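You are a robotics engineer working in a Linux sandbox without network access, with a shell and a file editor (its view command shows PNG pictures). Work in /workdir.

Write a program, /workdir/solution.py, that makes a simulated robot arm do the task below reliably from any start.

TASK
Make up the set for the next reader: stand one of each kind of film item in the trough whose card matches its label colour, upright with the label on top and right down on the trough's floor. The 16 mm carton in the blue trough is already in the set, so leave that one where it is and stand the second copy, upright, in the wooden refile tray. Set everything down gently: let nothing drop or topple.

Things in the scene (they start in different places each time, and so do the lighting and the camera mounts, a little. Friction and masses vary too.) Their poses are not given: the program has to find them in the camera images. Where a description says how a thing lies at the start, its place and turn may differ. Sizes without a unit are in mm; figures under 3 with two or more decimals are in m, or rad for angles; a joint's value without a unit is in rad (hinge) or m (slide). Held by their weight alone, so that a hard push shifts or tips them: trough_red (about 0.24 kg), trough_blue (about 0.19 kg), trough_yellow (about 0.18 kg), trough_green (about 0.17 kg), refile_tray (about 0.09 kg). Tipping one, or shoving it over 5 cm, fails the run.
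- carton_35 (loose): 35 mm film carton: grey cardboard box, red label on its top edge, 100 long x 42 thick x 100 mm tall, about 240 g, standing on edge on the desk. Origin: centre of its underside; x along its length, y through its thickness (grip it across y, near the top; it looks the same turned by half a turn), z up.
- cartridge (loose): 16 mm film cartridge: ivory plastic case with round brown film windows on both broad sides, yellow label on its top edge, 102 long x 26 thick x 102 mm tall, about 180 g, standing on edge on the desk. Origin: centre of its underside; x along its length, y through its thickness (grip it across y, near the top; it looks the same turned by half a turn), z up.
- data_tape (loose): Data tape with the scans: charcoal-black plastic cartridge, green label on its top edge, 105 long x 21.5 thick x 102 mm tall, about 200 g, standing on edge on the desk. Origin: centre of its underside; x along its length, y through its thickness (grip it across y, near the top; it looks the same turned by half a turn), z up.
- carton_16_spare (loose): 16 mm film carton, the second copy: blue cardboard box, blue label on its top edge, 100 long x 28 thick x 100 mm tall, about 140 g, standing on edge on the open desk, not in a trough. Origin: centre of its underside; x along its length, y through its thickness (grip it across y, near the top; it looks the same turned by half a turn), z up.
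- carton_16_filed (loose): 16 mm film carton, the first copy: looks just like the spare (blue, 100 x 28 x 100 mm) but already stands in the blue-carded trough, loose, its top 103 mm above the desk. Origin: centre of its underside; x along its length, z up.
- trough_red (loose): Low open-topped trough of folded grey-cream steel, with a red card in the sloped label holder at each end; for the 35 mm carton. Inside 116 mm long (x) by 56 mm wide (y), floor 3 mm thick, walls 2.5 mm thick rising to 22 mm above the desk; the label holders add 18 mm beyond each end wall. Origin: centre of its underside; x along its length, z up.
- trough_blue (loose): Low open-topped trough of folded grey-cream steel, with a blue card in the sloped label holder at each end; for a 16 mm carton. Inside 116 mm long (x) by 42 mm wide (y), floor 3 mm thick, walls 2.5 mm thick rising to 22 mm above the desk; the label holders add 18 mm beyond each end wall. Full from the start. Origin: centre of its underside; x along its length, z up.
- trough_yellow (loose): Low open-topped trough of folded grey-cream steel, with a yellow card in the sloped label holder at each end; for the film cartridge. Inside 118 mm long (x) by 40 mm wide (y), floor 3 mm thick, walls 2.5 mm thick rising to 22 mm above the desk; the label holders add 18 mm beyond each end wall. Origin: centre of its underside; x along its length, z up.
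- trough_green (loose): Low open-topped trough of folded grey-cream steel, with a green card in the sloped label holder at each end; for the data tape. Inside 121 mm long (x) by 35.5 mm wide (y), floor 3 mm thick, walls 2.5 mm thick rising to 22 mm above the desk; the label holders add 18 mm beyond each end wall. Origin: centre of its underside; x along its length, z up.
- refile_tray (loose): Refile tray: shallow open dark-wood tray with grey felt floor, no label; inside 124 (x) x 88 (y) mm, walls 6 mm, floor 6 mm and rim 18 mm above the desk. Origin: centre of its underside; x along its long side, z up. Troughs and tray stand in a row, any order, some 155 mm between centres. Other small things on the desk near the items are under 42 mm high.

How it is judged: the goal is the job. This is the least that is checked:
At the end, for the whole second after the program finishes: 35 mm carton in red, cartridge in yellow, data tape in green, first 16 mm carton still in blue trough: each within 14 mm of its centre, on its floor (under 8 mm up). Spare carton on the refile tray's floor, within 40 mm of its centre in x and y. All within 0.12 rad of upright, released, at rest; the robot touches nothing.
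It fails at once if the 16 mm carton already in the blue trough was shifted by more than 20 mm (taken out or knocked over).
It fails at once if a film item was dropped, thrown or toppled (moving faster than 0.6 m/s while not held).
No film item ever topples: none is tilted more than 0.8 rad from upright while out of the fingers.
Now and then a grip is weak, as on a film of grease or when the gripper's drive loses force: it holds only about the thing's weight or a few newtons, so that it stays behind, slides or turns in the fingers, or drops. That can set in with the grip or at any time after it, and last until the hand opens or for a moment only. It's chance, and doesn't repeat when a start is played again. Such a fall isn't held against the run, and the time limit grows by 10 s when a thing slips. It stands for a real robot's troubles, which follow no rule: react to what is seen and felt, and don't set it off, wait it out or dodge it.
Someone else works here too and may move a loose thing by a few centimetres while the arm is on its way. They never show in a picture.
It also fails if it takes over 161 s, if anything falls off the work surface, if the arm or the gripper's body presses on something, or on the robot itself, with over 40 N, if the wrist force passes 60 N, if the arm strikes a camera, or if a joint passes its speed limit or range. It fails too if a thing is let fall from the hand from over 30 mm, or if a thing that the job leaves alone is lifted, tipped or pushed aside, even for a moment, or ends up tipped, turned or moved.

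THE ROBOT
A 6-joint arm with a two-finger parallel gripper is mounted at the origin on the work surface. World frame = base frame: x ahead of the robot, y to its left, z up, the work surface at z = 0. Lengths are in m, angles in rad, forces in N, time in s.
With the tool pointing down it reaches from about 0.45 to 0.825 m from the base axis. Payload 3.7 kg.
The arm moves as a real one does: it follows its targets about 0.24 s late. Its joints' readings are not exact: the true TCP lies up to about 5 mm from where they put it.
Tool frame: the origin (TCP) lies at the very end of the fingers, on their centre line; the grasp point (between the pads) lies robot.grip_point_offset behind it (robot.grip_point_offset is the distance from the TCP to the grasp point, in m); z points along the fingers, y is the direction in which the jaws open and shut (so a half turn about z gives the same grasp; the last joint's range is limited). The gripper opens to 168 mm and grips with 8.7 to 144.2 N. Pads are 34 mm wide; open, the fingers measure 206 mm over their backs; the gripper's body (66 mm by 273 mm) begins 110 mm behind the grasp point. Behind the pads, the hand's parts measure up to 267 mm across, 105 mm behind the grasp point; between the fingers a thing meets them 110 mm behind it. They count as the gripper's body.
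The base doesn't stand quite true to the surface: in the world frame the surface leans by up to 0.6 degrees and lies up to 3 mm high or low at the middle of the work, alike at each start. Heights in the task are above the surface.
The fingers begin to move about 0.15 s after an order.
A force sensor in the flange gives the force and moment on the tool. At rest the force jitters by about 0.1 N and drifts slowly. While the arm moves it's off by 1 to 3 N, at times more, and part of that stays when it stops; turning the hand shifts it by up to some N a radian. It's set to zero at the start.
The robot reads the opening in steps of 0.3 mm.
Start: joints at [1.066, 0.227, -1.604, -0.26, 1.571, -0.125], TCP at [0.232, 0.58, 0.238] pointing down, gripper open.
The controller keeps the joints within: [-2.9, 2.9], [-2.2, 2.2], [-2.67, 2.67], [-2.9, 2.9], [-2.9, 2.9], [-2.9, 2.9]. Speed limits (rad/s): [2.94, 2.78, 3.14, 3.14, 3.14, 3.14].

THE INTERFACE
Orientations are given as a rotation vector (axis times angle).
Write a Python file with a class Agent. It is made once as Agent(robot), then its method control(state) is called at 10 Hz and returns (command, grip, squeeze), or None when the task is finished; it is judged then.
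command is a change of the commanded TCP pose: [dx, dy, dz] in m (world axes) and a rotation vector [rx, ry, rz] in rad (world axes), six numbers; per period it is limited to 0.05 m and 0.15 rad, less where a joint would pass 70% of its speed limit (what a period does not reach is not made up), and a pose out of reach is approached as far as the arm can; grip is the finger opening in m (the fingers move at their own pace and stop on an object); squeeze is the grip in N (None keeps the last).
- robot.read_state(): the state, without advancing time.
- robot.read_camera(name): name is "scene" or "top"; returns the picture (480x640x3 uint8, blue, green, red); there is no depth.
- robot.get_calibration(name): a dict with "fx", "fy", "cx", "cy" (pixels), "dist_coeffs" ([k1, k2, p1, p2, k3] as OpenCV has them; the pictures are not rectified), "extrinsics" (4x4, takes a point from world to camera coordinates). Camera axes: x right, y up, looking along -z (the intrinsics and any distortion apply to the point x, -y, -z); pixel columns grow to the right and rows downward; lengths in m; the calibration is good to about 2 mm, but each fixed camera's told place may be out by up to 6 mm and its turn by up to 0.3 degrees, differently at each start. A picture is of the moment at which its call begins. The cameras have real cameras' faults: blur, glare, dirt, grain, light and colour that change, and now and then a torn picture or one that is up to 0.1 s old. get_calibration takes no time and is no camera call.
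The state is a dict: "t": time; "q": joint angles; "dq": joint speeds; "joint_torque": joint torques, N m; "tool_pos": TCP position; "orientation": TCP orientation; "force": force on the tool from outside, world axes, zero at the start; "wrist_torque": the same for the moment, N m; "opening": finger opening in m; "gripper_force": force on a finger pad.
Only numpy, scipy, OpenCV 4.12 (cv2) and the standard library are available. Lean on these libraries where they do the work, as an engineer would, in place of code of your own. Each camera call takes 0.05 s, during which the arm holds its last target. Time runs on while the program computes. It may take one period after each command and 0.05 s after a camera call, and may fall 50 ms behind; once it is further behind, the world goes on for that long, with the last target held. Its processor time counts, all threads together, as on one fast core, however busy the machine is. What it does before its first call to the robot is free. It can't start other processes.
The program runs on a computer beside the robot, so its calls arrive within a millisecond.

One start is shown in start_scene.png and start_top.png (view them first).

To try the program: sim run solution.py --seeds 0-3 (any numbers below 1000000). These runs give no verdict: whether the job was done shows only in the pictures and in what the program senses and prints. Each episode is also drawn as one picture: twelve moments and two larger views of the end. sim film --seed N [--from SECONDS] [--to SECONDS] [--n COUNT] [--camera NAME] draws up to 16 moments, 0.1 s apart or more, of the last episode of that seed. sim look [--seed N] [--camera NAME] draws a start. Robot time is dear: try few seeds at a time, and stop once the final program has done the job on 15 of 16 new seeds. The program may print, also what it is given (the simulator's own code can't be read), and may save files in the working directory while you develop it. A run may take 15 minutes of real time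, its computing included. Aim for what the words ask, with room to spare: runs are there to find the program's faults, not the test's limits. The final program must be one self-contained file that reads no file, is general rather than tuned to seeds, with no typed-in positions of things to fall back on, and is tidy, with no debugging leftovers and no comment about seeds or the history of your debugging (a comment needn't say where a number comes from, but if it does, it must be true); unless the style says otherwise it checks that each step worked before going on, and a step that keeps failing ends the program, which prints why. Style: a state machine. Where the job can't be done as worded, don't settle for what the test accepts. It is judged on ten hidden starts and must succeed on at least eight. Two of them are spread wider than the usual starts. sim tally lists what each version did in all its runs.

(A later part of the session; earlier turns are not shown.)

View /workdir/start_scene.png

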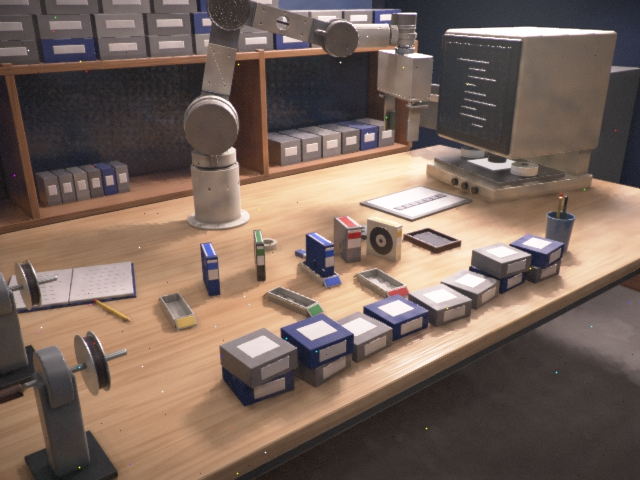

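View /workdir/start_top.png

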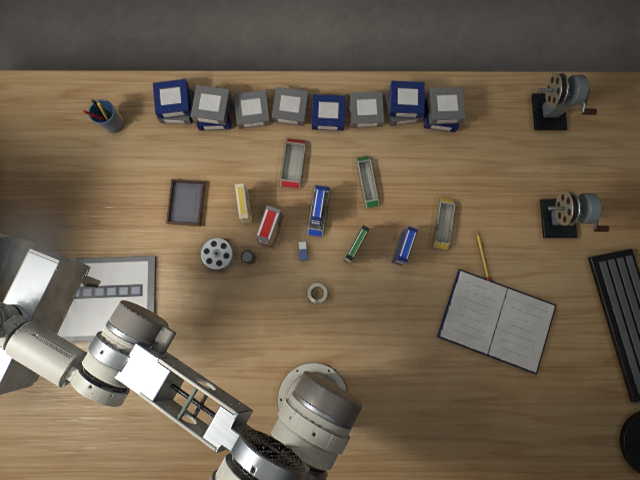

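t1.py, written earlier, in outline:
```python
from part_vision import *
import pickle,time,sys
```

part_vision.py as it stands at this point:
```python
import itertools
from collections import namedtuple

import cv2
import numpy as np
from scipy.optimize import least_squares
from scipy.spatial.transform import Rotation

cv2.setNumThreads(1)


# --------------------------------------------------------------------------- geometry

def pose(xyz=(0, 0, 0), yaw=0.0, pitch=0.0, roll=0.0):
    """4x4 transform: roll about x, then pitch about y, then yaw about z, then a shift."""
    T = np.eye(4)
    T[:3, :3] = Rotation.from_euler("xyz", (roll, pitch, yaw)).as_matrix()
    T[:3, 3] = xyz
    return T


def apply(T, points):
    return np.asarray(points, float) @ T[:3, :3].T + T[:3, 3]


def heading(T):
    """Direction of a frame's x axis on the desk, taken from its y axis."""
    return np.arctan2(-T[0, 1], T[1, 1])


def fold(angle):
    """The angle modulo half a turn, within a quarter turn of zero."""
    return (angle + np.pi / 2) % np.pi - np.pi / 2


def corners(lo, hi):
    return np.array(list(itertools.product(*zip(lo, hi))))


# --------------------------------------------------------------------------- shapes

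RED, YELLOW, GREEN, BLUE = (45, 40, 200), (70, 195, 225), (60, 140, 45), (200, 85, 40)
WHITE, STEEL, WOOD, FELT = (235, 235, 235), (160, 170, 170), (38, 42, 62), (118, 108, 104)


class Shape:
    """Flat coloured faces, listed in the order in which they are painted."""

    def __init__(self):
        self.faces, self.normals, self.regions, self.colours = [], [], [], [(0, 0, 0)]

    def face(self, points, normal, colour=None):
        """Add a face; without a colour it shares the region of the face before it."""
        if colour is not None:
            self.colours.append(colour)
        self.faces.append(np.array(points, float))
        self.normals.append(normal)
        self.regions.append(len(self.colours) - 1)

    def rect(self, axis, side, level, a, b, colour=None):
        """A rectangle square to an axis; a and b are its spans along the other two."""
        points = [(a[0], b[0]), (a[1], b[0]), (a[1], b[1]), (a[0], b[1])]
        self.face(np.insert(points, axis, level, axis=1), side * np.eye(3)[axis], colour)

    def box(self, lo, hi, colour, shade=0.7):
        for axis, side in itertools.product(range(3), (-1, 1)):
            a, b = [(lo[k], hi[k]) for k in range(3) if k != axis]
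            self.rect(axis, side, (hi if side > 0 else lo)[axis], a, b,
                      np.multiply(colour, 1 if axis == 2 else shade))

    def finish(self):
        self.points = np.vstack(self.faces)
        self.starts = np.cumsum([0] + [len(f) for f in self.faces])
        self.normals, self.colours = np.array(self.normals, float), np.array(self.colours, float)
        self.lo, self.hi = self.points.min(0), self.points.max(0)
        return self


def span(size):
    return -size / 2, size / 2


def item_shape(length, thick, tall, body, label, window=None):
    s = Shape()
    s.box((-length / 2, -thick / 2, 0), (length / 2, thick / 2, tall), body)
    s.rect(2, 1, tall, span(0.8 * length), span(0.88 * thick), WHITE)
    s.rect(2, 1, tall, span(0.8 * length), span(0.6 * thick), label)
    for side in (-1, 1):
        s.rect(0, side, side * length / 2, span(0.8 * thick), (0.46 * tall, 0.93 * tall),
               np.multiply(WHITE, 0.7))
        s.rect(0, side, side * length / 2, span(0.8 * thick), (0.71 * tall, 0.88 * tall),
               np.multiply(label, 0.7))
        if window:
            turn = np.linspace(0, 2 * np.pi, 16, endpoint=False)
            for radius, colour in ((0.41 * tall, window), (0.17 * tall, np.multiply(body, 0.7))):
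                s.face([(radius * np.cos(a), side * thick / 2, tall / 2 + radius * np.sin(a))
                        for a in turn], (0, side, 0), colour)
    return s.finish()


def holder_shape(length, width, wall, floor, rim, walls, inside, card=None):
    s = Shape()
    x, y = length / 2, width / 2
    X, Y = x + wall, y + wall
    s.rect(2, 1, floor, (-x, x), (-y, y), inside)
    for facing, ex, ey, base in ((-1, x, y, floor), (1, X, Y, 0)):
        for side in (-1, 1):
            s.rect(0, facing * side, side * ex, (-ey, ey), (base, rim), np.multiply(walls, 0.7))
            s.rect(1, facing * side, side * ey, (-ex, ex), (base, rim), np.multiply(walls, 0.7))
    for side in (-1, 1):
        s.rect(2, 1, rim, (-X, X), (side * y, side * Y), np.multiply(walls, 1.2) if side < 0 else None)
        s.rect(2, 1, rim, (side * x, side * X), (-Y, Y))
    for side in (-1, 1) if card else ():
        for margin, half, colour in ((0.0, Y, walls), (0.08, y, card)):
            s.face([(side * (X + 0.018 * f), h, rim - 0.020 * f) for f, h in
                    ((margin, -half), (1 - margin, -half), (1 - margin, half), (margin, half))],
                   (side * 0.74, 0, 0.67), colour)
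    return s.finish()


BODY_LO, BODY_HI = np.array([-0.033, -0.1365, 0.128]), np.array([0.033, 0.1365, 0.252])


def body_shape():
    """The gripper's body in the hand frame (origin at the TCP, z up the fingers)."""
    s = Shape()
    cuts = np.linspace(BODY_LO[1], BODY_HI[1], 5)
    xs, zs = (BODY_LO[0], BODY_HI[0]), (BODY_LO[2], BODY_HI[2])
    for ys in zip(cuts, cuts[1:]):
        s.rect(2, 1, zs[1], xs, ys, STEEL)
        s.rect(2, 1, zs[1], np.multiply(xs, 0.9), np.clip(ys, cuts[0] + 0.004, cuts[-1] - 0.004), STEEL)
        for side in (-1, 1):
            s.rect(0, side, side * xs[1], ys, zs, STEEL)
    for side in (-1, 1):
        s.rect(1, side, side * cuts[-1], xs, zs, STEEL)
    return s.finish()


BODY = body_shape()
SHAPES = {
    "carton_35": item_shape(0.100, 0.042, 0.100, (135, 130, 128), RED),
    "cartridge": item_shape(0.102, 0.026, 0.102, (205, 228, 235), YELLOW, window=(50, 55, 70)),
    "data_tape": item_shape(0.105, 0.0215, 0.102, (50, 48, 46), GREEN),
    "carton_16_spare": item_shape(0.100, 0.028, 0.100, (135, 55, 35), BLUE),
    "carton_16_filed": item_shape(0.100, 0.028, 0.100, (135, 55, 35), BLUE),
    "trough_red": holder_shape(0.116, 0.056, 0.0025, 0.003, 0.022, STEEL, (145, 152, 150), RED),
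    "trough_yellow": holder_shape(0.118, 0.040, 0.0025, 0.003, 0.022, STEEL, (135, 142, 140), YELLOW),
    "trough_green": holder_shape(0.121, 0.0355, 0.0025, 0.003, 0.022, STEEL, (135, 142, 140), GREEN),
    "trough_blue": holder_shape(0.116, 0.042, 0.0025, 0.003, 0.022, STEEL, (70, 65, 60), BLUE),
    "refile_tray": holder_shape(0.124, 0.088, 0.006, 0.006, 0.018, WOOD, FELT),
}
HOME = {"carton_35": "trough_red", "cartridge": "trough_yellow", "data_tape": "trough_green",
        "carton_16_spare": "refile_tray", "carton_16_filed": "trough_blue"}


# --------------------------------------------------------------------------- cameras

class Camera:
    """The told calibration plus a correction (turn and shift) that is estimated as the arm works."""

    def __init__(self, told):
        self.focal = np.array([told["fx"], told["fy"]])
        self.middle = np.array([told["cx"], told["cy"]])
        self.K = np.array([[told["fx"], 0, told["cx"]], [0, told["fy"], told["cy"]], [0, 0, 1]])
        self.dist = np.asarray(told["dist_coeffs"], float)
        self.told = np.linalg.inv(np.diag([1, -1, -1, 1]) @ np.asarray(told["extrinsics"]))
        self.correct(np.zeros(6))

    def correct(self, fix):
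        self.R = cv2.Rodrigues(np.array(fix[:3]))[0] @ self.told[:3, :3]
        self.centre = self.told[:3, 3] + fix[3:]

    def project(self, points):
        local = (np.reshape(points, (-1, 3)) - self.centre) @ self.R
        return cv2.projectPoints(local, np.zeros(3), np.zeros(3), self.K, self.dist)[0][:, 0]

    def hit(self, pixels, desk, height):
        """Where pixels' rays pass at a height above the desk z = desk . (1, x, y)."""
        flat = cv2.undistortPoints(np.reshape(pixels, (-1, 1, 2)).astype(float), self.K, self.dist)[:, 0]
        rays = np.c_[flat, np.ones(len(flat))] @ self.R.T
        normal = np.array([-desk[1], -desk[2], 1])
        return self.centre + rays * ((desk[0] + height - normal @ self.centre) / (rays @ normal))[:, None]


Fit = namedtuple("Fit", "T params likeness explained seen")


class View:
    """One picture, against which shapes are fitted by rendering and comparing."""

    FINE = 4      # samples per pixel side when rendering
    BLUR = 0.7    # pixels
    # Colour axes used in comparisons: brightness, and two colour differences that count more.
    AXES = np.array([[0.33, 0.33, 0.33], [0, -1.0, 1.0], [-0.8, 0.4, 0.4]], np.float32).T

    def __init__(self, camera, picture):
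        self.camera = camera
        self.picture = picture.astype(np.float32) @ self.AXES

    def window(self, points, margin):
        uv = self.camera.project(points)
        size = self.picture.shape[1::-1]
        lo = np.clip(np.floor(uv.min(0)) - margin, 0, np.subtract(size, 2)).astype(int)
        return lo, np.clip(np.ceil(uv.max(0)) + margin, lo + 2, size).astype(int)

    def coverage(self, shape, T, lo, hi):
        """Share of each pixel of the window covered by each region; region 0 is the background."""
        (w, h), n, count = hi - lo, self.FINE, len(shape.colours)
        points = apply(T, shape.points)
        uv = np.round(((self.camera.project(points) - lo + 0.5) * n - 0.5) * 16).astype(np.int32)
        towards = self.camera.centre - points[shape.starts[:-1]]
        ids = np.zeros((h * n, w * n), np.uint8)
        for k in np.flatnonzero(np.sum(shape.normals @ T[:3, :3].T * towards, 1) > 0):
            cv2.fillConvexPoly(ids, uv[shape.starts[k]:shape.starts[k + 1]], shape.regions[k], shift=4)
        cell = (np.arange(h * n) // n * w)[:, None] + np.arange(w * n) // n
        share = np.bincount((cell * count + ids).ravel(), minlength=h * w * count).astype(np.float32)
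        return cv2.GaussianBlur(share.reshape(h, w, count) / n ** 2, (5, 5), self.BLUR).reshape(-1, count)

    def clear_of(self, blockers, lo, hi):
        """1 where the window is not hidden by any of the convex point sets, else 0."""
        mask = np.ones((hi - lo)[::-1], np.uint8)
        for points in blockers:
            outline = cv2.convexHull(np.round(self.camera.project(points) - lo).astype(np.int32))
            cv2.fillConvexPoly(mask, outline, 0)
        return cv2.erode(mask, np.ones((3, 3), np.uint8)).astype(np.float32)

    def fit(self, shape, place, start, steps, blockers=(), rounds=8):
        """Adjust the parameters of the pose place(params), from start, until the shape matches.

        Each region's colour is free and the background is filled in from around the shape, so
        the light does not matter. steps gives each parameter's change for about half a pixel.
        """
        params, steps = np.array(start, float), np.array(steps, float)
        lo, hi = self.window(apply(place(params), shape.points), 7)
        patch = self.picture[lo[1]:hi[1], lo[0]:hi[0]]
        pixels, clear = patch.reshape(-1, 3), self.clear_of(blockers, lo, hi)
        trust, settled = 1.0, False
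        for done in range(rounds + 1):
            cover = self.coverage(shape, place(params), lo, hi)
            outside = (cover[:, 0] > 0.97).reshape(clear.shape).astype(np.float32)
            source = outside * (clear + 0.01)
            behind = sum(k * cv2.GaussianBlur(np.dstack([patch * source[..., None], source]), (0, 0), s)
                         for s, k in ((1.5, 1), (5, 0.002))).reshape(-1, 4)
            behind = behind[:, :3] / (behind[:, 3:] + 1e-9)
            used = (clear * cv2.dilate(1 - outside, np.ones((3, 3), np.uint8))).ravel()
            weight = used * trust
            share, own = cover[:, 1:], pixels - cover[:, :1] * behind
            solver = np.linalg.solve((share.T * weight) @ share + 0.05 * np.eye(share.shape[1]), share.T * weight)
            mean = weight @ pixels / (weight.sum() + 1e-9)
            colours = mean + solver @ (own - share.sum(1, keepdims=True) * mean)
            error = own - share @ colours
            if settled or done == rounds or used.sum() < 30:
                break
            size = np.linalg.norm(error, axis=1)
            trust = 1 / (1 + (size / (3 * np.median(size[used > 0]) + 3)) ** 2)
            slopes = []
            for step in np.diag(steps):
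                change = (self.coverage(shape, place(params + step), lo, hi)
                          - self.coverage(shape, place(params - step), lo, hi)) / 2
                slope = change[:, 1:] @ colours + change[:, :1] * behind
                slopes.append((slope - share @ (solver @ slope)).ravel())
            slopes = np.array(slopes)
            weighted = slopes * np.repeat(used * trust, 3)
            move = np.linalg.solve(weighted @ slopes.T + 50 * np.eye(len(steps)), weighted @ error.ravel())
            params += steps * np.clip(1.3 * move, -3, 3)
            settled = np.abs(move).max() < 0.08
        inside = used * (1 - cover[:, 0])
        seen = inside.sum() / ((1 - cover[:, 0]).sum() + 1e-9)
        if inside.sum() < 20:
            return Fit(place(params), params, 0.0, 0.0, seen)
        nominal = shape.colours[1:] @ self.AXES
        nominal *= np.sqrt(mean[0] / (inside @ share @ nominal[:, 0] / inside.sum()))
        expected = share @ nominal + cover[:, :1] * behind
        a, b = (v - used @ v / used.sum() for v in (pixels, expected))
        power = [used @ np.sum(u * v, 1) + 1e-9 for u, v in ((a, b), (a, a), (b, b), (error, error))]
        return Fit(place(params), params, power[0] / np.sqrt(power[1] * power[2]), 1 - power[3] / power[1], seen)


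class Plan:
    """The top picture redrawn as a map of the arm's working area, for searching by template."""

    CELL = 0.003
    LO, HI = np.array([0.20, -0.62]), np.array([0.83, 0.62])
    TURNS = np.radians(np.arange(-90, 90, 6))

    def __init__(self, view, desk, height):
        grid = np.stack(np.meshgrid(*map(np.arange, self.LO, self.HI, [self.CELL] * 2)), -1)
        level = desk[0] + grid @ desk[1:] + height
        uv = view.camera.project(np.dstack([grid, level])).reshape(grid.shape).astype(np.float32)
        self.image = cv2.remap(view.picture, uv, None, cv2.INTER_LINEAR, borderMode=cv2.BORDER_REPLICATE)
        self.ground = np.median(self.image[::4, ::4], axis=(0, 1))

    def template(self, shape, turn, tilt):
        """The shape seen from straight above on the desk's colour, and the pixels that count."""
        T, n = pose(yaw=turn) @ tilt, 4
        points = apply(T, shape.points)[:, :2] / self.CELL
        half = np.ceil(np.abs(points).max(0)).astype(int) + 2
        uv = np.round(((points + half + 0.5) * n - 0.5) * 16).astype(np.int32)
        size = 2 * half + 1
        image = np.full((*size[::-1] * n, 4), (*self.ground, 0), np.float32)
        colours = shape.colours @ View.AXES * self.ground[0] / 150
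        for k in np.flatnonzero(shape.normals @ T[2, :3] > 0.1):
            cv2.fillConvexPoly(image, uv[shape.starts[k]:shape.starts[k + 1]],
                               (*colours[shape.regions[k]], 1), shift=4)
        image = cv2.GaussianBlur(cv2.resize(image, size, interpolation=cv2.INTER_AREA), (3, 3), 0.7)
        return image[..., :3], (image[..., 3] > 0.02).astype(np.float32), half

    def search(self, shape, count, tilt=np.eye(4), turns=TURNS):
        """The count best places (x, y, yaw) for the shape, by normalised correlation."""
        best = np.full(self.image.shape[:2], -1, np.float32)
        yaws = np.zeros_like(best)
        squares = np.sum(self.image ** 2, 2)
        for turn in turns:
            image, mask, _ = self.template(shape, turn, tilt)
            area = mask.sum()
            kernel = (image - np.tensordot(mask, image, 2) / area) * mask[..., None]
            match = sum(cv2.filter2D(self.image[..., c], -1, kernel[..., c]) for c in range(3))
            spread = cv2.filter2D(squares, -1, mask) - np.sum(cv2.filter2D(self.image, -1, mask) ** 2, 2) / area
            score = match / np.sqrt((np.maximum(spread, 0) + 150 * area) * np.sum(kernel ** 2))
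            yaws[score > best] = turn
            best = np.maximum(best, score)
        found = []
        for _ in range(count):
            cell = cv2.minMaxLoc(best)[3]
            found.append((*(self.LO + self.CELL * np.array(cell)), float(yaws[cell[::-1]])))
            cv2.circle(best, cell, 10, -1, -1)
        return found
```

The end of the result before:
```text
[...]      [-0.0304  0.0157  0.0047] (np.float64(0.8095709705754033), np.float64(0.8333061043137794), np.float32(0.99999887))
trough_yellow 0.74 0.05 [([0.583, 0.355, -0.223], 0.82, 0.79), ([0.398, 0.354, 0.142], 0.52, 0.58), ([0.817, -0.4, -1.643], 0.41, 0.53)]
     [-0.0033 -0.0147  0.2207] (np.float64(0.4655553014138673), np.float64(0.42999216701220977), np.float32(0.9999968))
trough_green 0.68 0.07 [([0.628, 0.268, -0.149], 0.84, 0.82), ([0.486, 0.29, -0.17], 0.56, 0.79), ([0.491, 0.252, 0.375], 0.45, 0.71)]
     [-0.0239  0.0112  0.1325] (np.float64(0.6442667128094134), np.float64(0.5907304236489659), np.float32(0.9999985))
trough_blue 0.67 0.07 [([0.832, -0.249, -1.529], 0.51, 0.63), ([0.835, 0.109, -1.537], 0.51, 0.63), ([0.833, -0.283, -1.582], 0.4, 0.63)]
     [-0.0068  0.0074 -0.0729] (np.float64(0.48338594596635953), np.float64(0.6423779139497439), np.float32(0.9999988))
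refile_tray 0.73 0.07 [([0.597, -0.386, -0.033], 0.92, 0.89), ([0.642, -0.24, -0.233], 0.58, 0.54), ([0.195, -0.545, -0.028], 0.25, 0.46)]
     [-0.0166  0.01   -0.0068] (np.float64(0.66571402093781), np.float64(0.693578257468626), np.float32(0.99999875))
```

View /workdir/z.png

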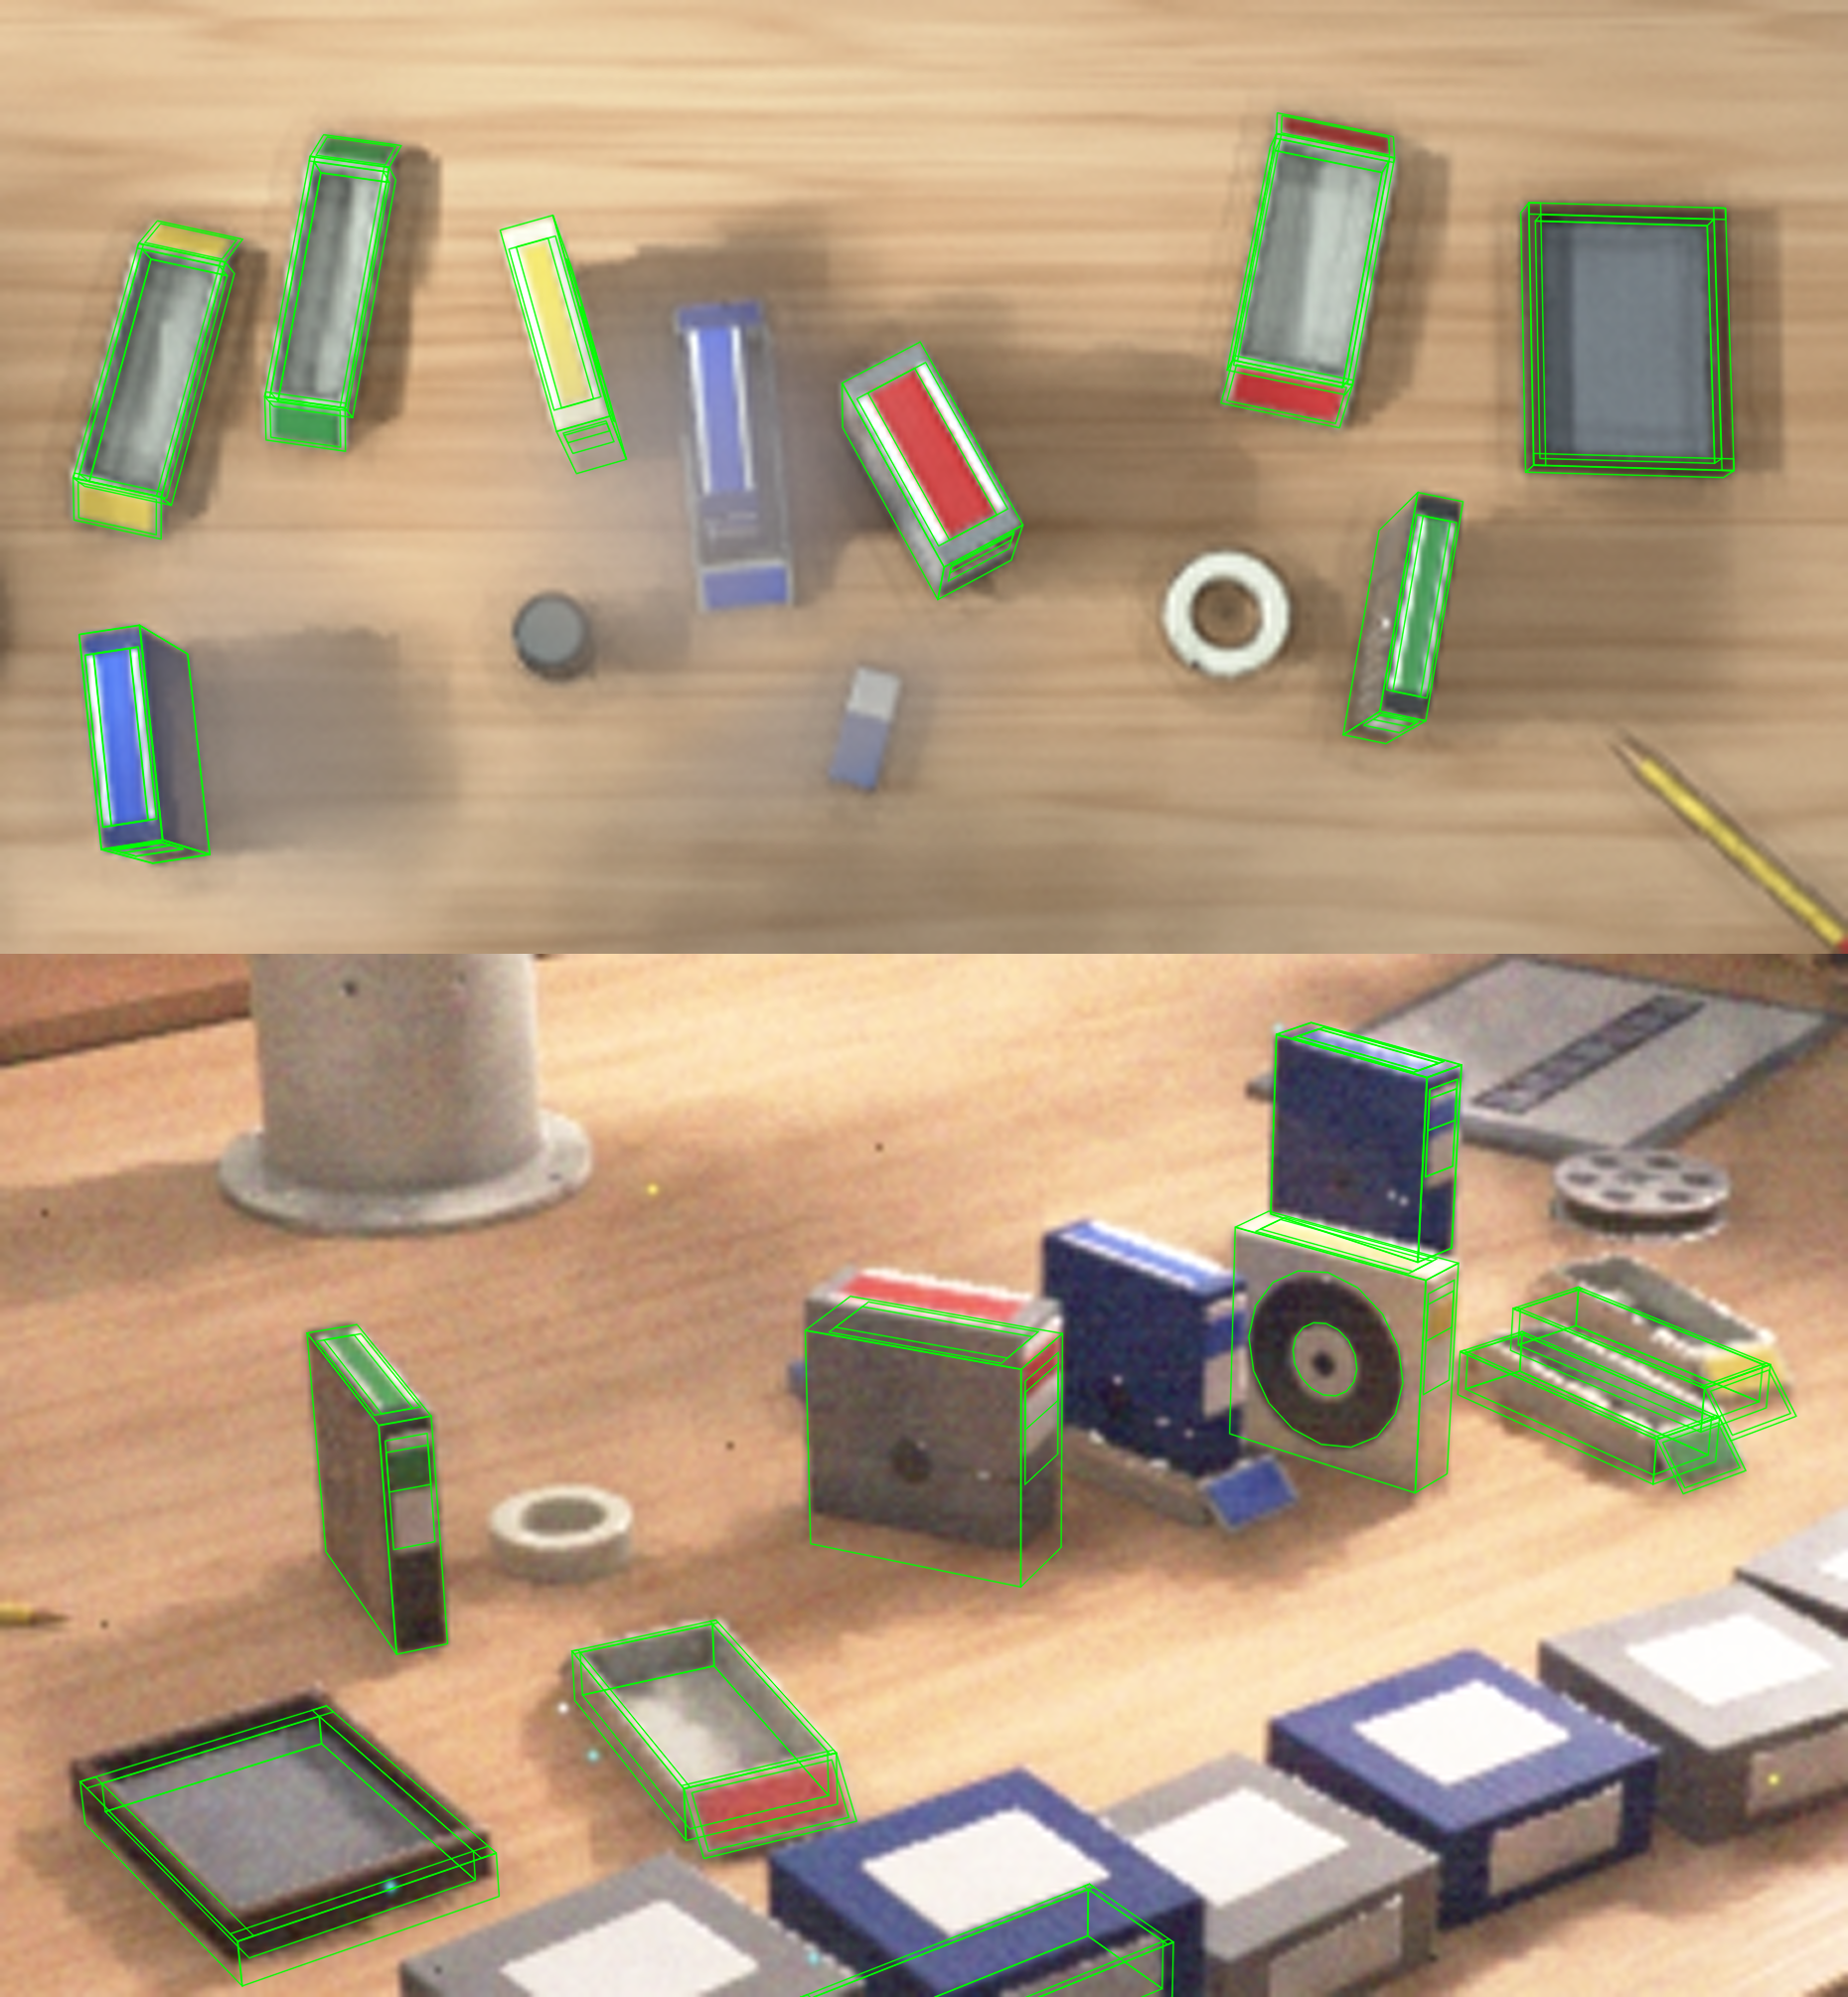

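```bash
cd /workdir; python3 - <<'E'
s=open('part_vision.py').read()
s=s.replace('''    def fit(self, shape, place''','''    def scan(self, shape, T, blockers, reach):
        """Correlation of the shape's nominal look with the picture, for shifts up to reach pixels."""
        lo, hi = self.window(apply(T, shape.points), 3)
        cover = self.coverage(shape, T, lo, hi)
        around = cv2.getRectSubPix(self.picture, (hi - lo + 2 * reach).tolist(), ((lo + hi - 1) / 2).tolist())
        clear = self.clear_of(blockers, lo, hi)
        mask = clear * (cover[:, 0] < 0.97).reshape(clear.shape)
        area = mask.sum()
        if area < 30:
            return np.zeros((2 * reach + 1,) * 2, np.float32)
        colours = shape.colours @ self.AXES * np.median(self.picture[::8, ::8, 0]) / 150
        colours[0] = np.median(around, axis=(0, 1))
        image = (cover @ colours).reshape(*mask.shape, 3)
        kernel = ((image - np.tensordot(mask, image, 2) / area) * mask[..., None]).astype(np.float32)
        sums = [cv2.matchTemplate(plane, mask, cv2.TM_CCORR)
                for plane in (np.sum(around ** 2, 2), *cv2.split(around))]
        spread = np.maximum(sums[0] - sum(s ** 2 for s in sums[1:]) / area, 0) + 50 * area
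        return cv2.matchTemplate(around, kernel, cv2.TM_CCORR) / np.sqrt(spread * (np.sum(kernel ** 2) + 1))

    def shifted(self, place, params, shift):
        """params with the first two changed so that the shape moves by shift pixels."""
        params, nudges = np.array(params, float), 0.001 * np.eye(len(params))[:2]
        here, *near = self.camera.project([place(p)[:3, 3] for p in (params, *(params + nudges))])
        return params + np.linalg.solve(np.transpose(near - here), shift) @ nudges

    def fit(self, shape, place''')
s=s.replace('''class View:''','''def peak(scores):
    """The shift at which a scan is highest."""
    return np.array(cv2.minMaxLoc(scores)[3]) - len(scores) // 2


class View:''')
open('part_vision.py','w').write(s)
E
cat > t2.py <<'E'
from t1 import *
def hand(st):
    T=np.eye(4);T[:3,:3]=Rotation.from_rotvec(st['orientation']).as_matrix()@np.diag([1,-1,-1]);T[:3,3]=st['tool_pos'];return T
def arm(T):
    p=T[:3,3];az=np.arctan2(p[1],p[0])-np.arcsin(.078/np.hypot(*p[:2]))
    F=pose(p,az)
    return [apply(F,corners((-.04,-.04,.25),(.04,.04,.39))),apply(F,corners((-.3,-.05,.30),(0,.05,.42)))]
top,sc=Camera(cal['top']),Camera(cal['scene'])
sc.correct(np.array([0,0,0,0,0,-.012]))
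rows=[]
for cn,cam in(('top',top),('scene',sc)):
  row=[]
  for n in('hover','lifted','mid','over','low','park'):
    im=np.median(pics[n][0][cn],0);v=View(cam,im);H=hand(pics[n][1]);bl=arm(H)
    if cn=='top': pl=lambda p:pose((p[0],p[1],0))@H@pose(yaw=p[2])
    else: pl=lambda p:pose((.62*p[0],.79*p[0],p[1]))@H@pose(yaw=p[2])
    if cn=='scene': bl=[apply(H,corners((-.04,-.04,.25),(.04,.04,.39))),apply(H,corners((-.02,-.09,.0),(.02,.09,.12)))]
    t=time.process_time();f=v.fit(BODY,pl,[0,0,0],(.001,.001,.01),bl,rounds=15);t=time.process_time()-t
    def pl2(p):
        return pl(p)@pose((0,0,.19))@np.diag([1+p[3],1+p[4],1+p[5],1])@pose((0,0,-.19))
    g=v.fit(BODY,pl2,[*f.params,0,0,0],(.001,.001,.01,.03,.008,.02),bl,rounds=25)
    print(cn,n,'%.2f'%t,np.round(f.params*1e3,1),np.round(f[2:],2),np.round(g.params*1e3,1),np.round(g.explained,2))
    u=np.round(cam.project(apply(H,[[0,0,.16]]))[0]).astype(int)-80
    o=cv2.resize(cv2.getRectSubPix(im.astype(np.uint8),(160,160),(u+79.5).tolist()),None,fx=4,fy=4,interpolation=cv2.INTER_CUBIC)
    draw(o,cam,BODY,f.T,4,u)
    for b in bl: cv2.polylines(o,[cv2.convexHull(((cam.project(b)-u+.5)*4).astype(np.int32))],True,(0,0,255))
    for sg in(-1,1):
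        w=pics[n][1]['opening']/2
        cv2.polylines(o,[cv2.convexHull(((cam.project(apply(f.T,corners((-.017,sg*w,0),(.017,sg*(w+.019),.12))))-u+.5)*4).astype(np.int32))],True,(255,0,255))
    row.append(o)
  rows+=[np.hstack(row[:3]),np.hstack(row[3:])]
cv2.imwrite('z.png',np.vstack(rows[:2]));cv2.imwrite('z2.png',np.vstack(rows[2:]))
E
OMP_NUM_THREADS=1 python3 t2.py
```

View /workdir/z.png

View /workdir/z2.png

```text
top hover 0.07 [6.  2.7 5.2] [0.43 0.95 0.44] [ 5.5  1.1  5.6 -8.7 -0.6 67.7] 0.95
top lifted 0.10 [6.2 2.7 4.5] [0.42 0.93 0.43] [ 5.8  1.3  5.9 -6.7 -0.9 66.1] 0.94
top mid 0.06 [ 5.   0.  -0.6] [0.59 0.81 0.52] [ 5.2 -0.1  1.5 28.4 -0.5 11.9] 0.82
top over 0.07 [ 3.7 -0.9  5.4] [0.44 0.93 0.4 ] [ 2.6  0.5  3.4  6.4 -6.7 72.5] 0.96
top low 0.04 [2.8 0.1 3. ] [0.44 0.92 0.41] [ 1.6  1.4  3.   4.6 -6.2 86.6] 0.96
top park 0.11 [ 2.9 -0.6  6.7] [0.48 0.92 0.46] [  2.5   1.7   3.3 -17.3  -4.4  90. ] 0.94
scene hover 0.06 [0.2 4.7 7.5] [0.49 0.73 0.85] [ 0.2  0.7 41.1 25.1 30.  58.6] 0.76
scene lifted 0.05 [ 0.2  4.6 10. ] [0.52 0.66 0.87] [  0.    2.3  25.3 104.7 -14.9  47.6] 0.75
scene mid 0.06 [-1.1  2.9 12.5] [0.46 0.67 0.87] [ -1.5  -0.7   2.  -12.1  -8.1  61.7] 0.71
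scene over 0.15 [-0.5  1.5 22.5] [0.58 0.63 0.88] [-0.4 -2.3 30.  24.   1.1 62.9] 0.69
scene low 0.10 [-0.7  2.6 33.1] [0.67 0.75 0.85] [-0.9 -0.5 21.  28.6 -9.  50.9] 0.81
scene park 0.06 [0.6 0.2 3.6] [0.29 0.92 0.89] [  0.6   0.5   2.7 -14.1   0.3  40.5] 0.95
```

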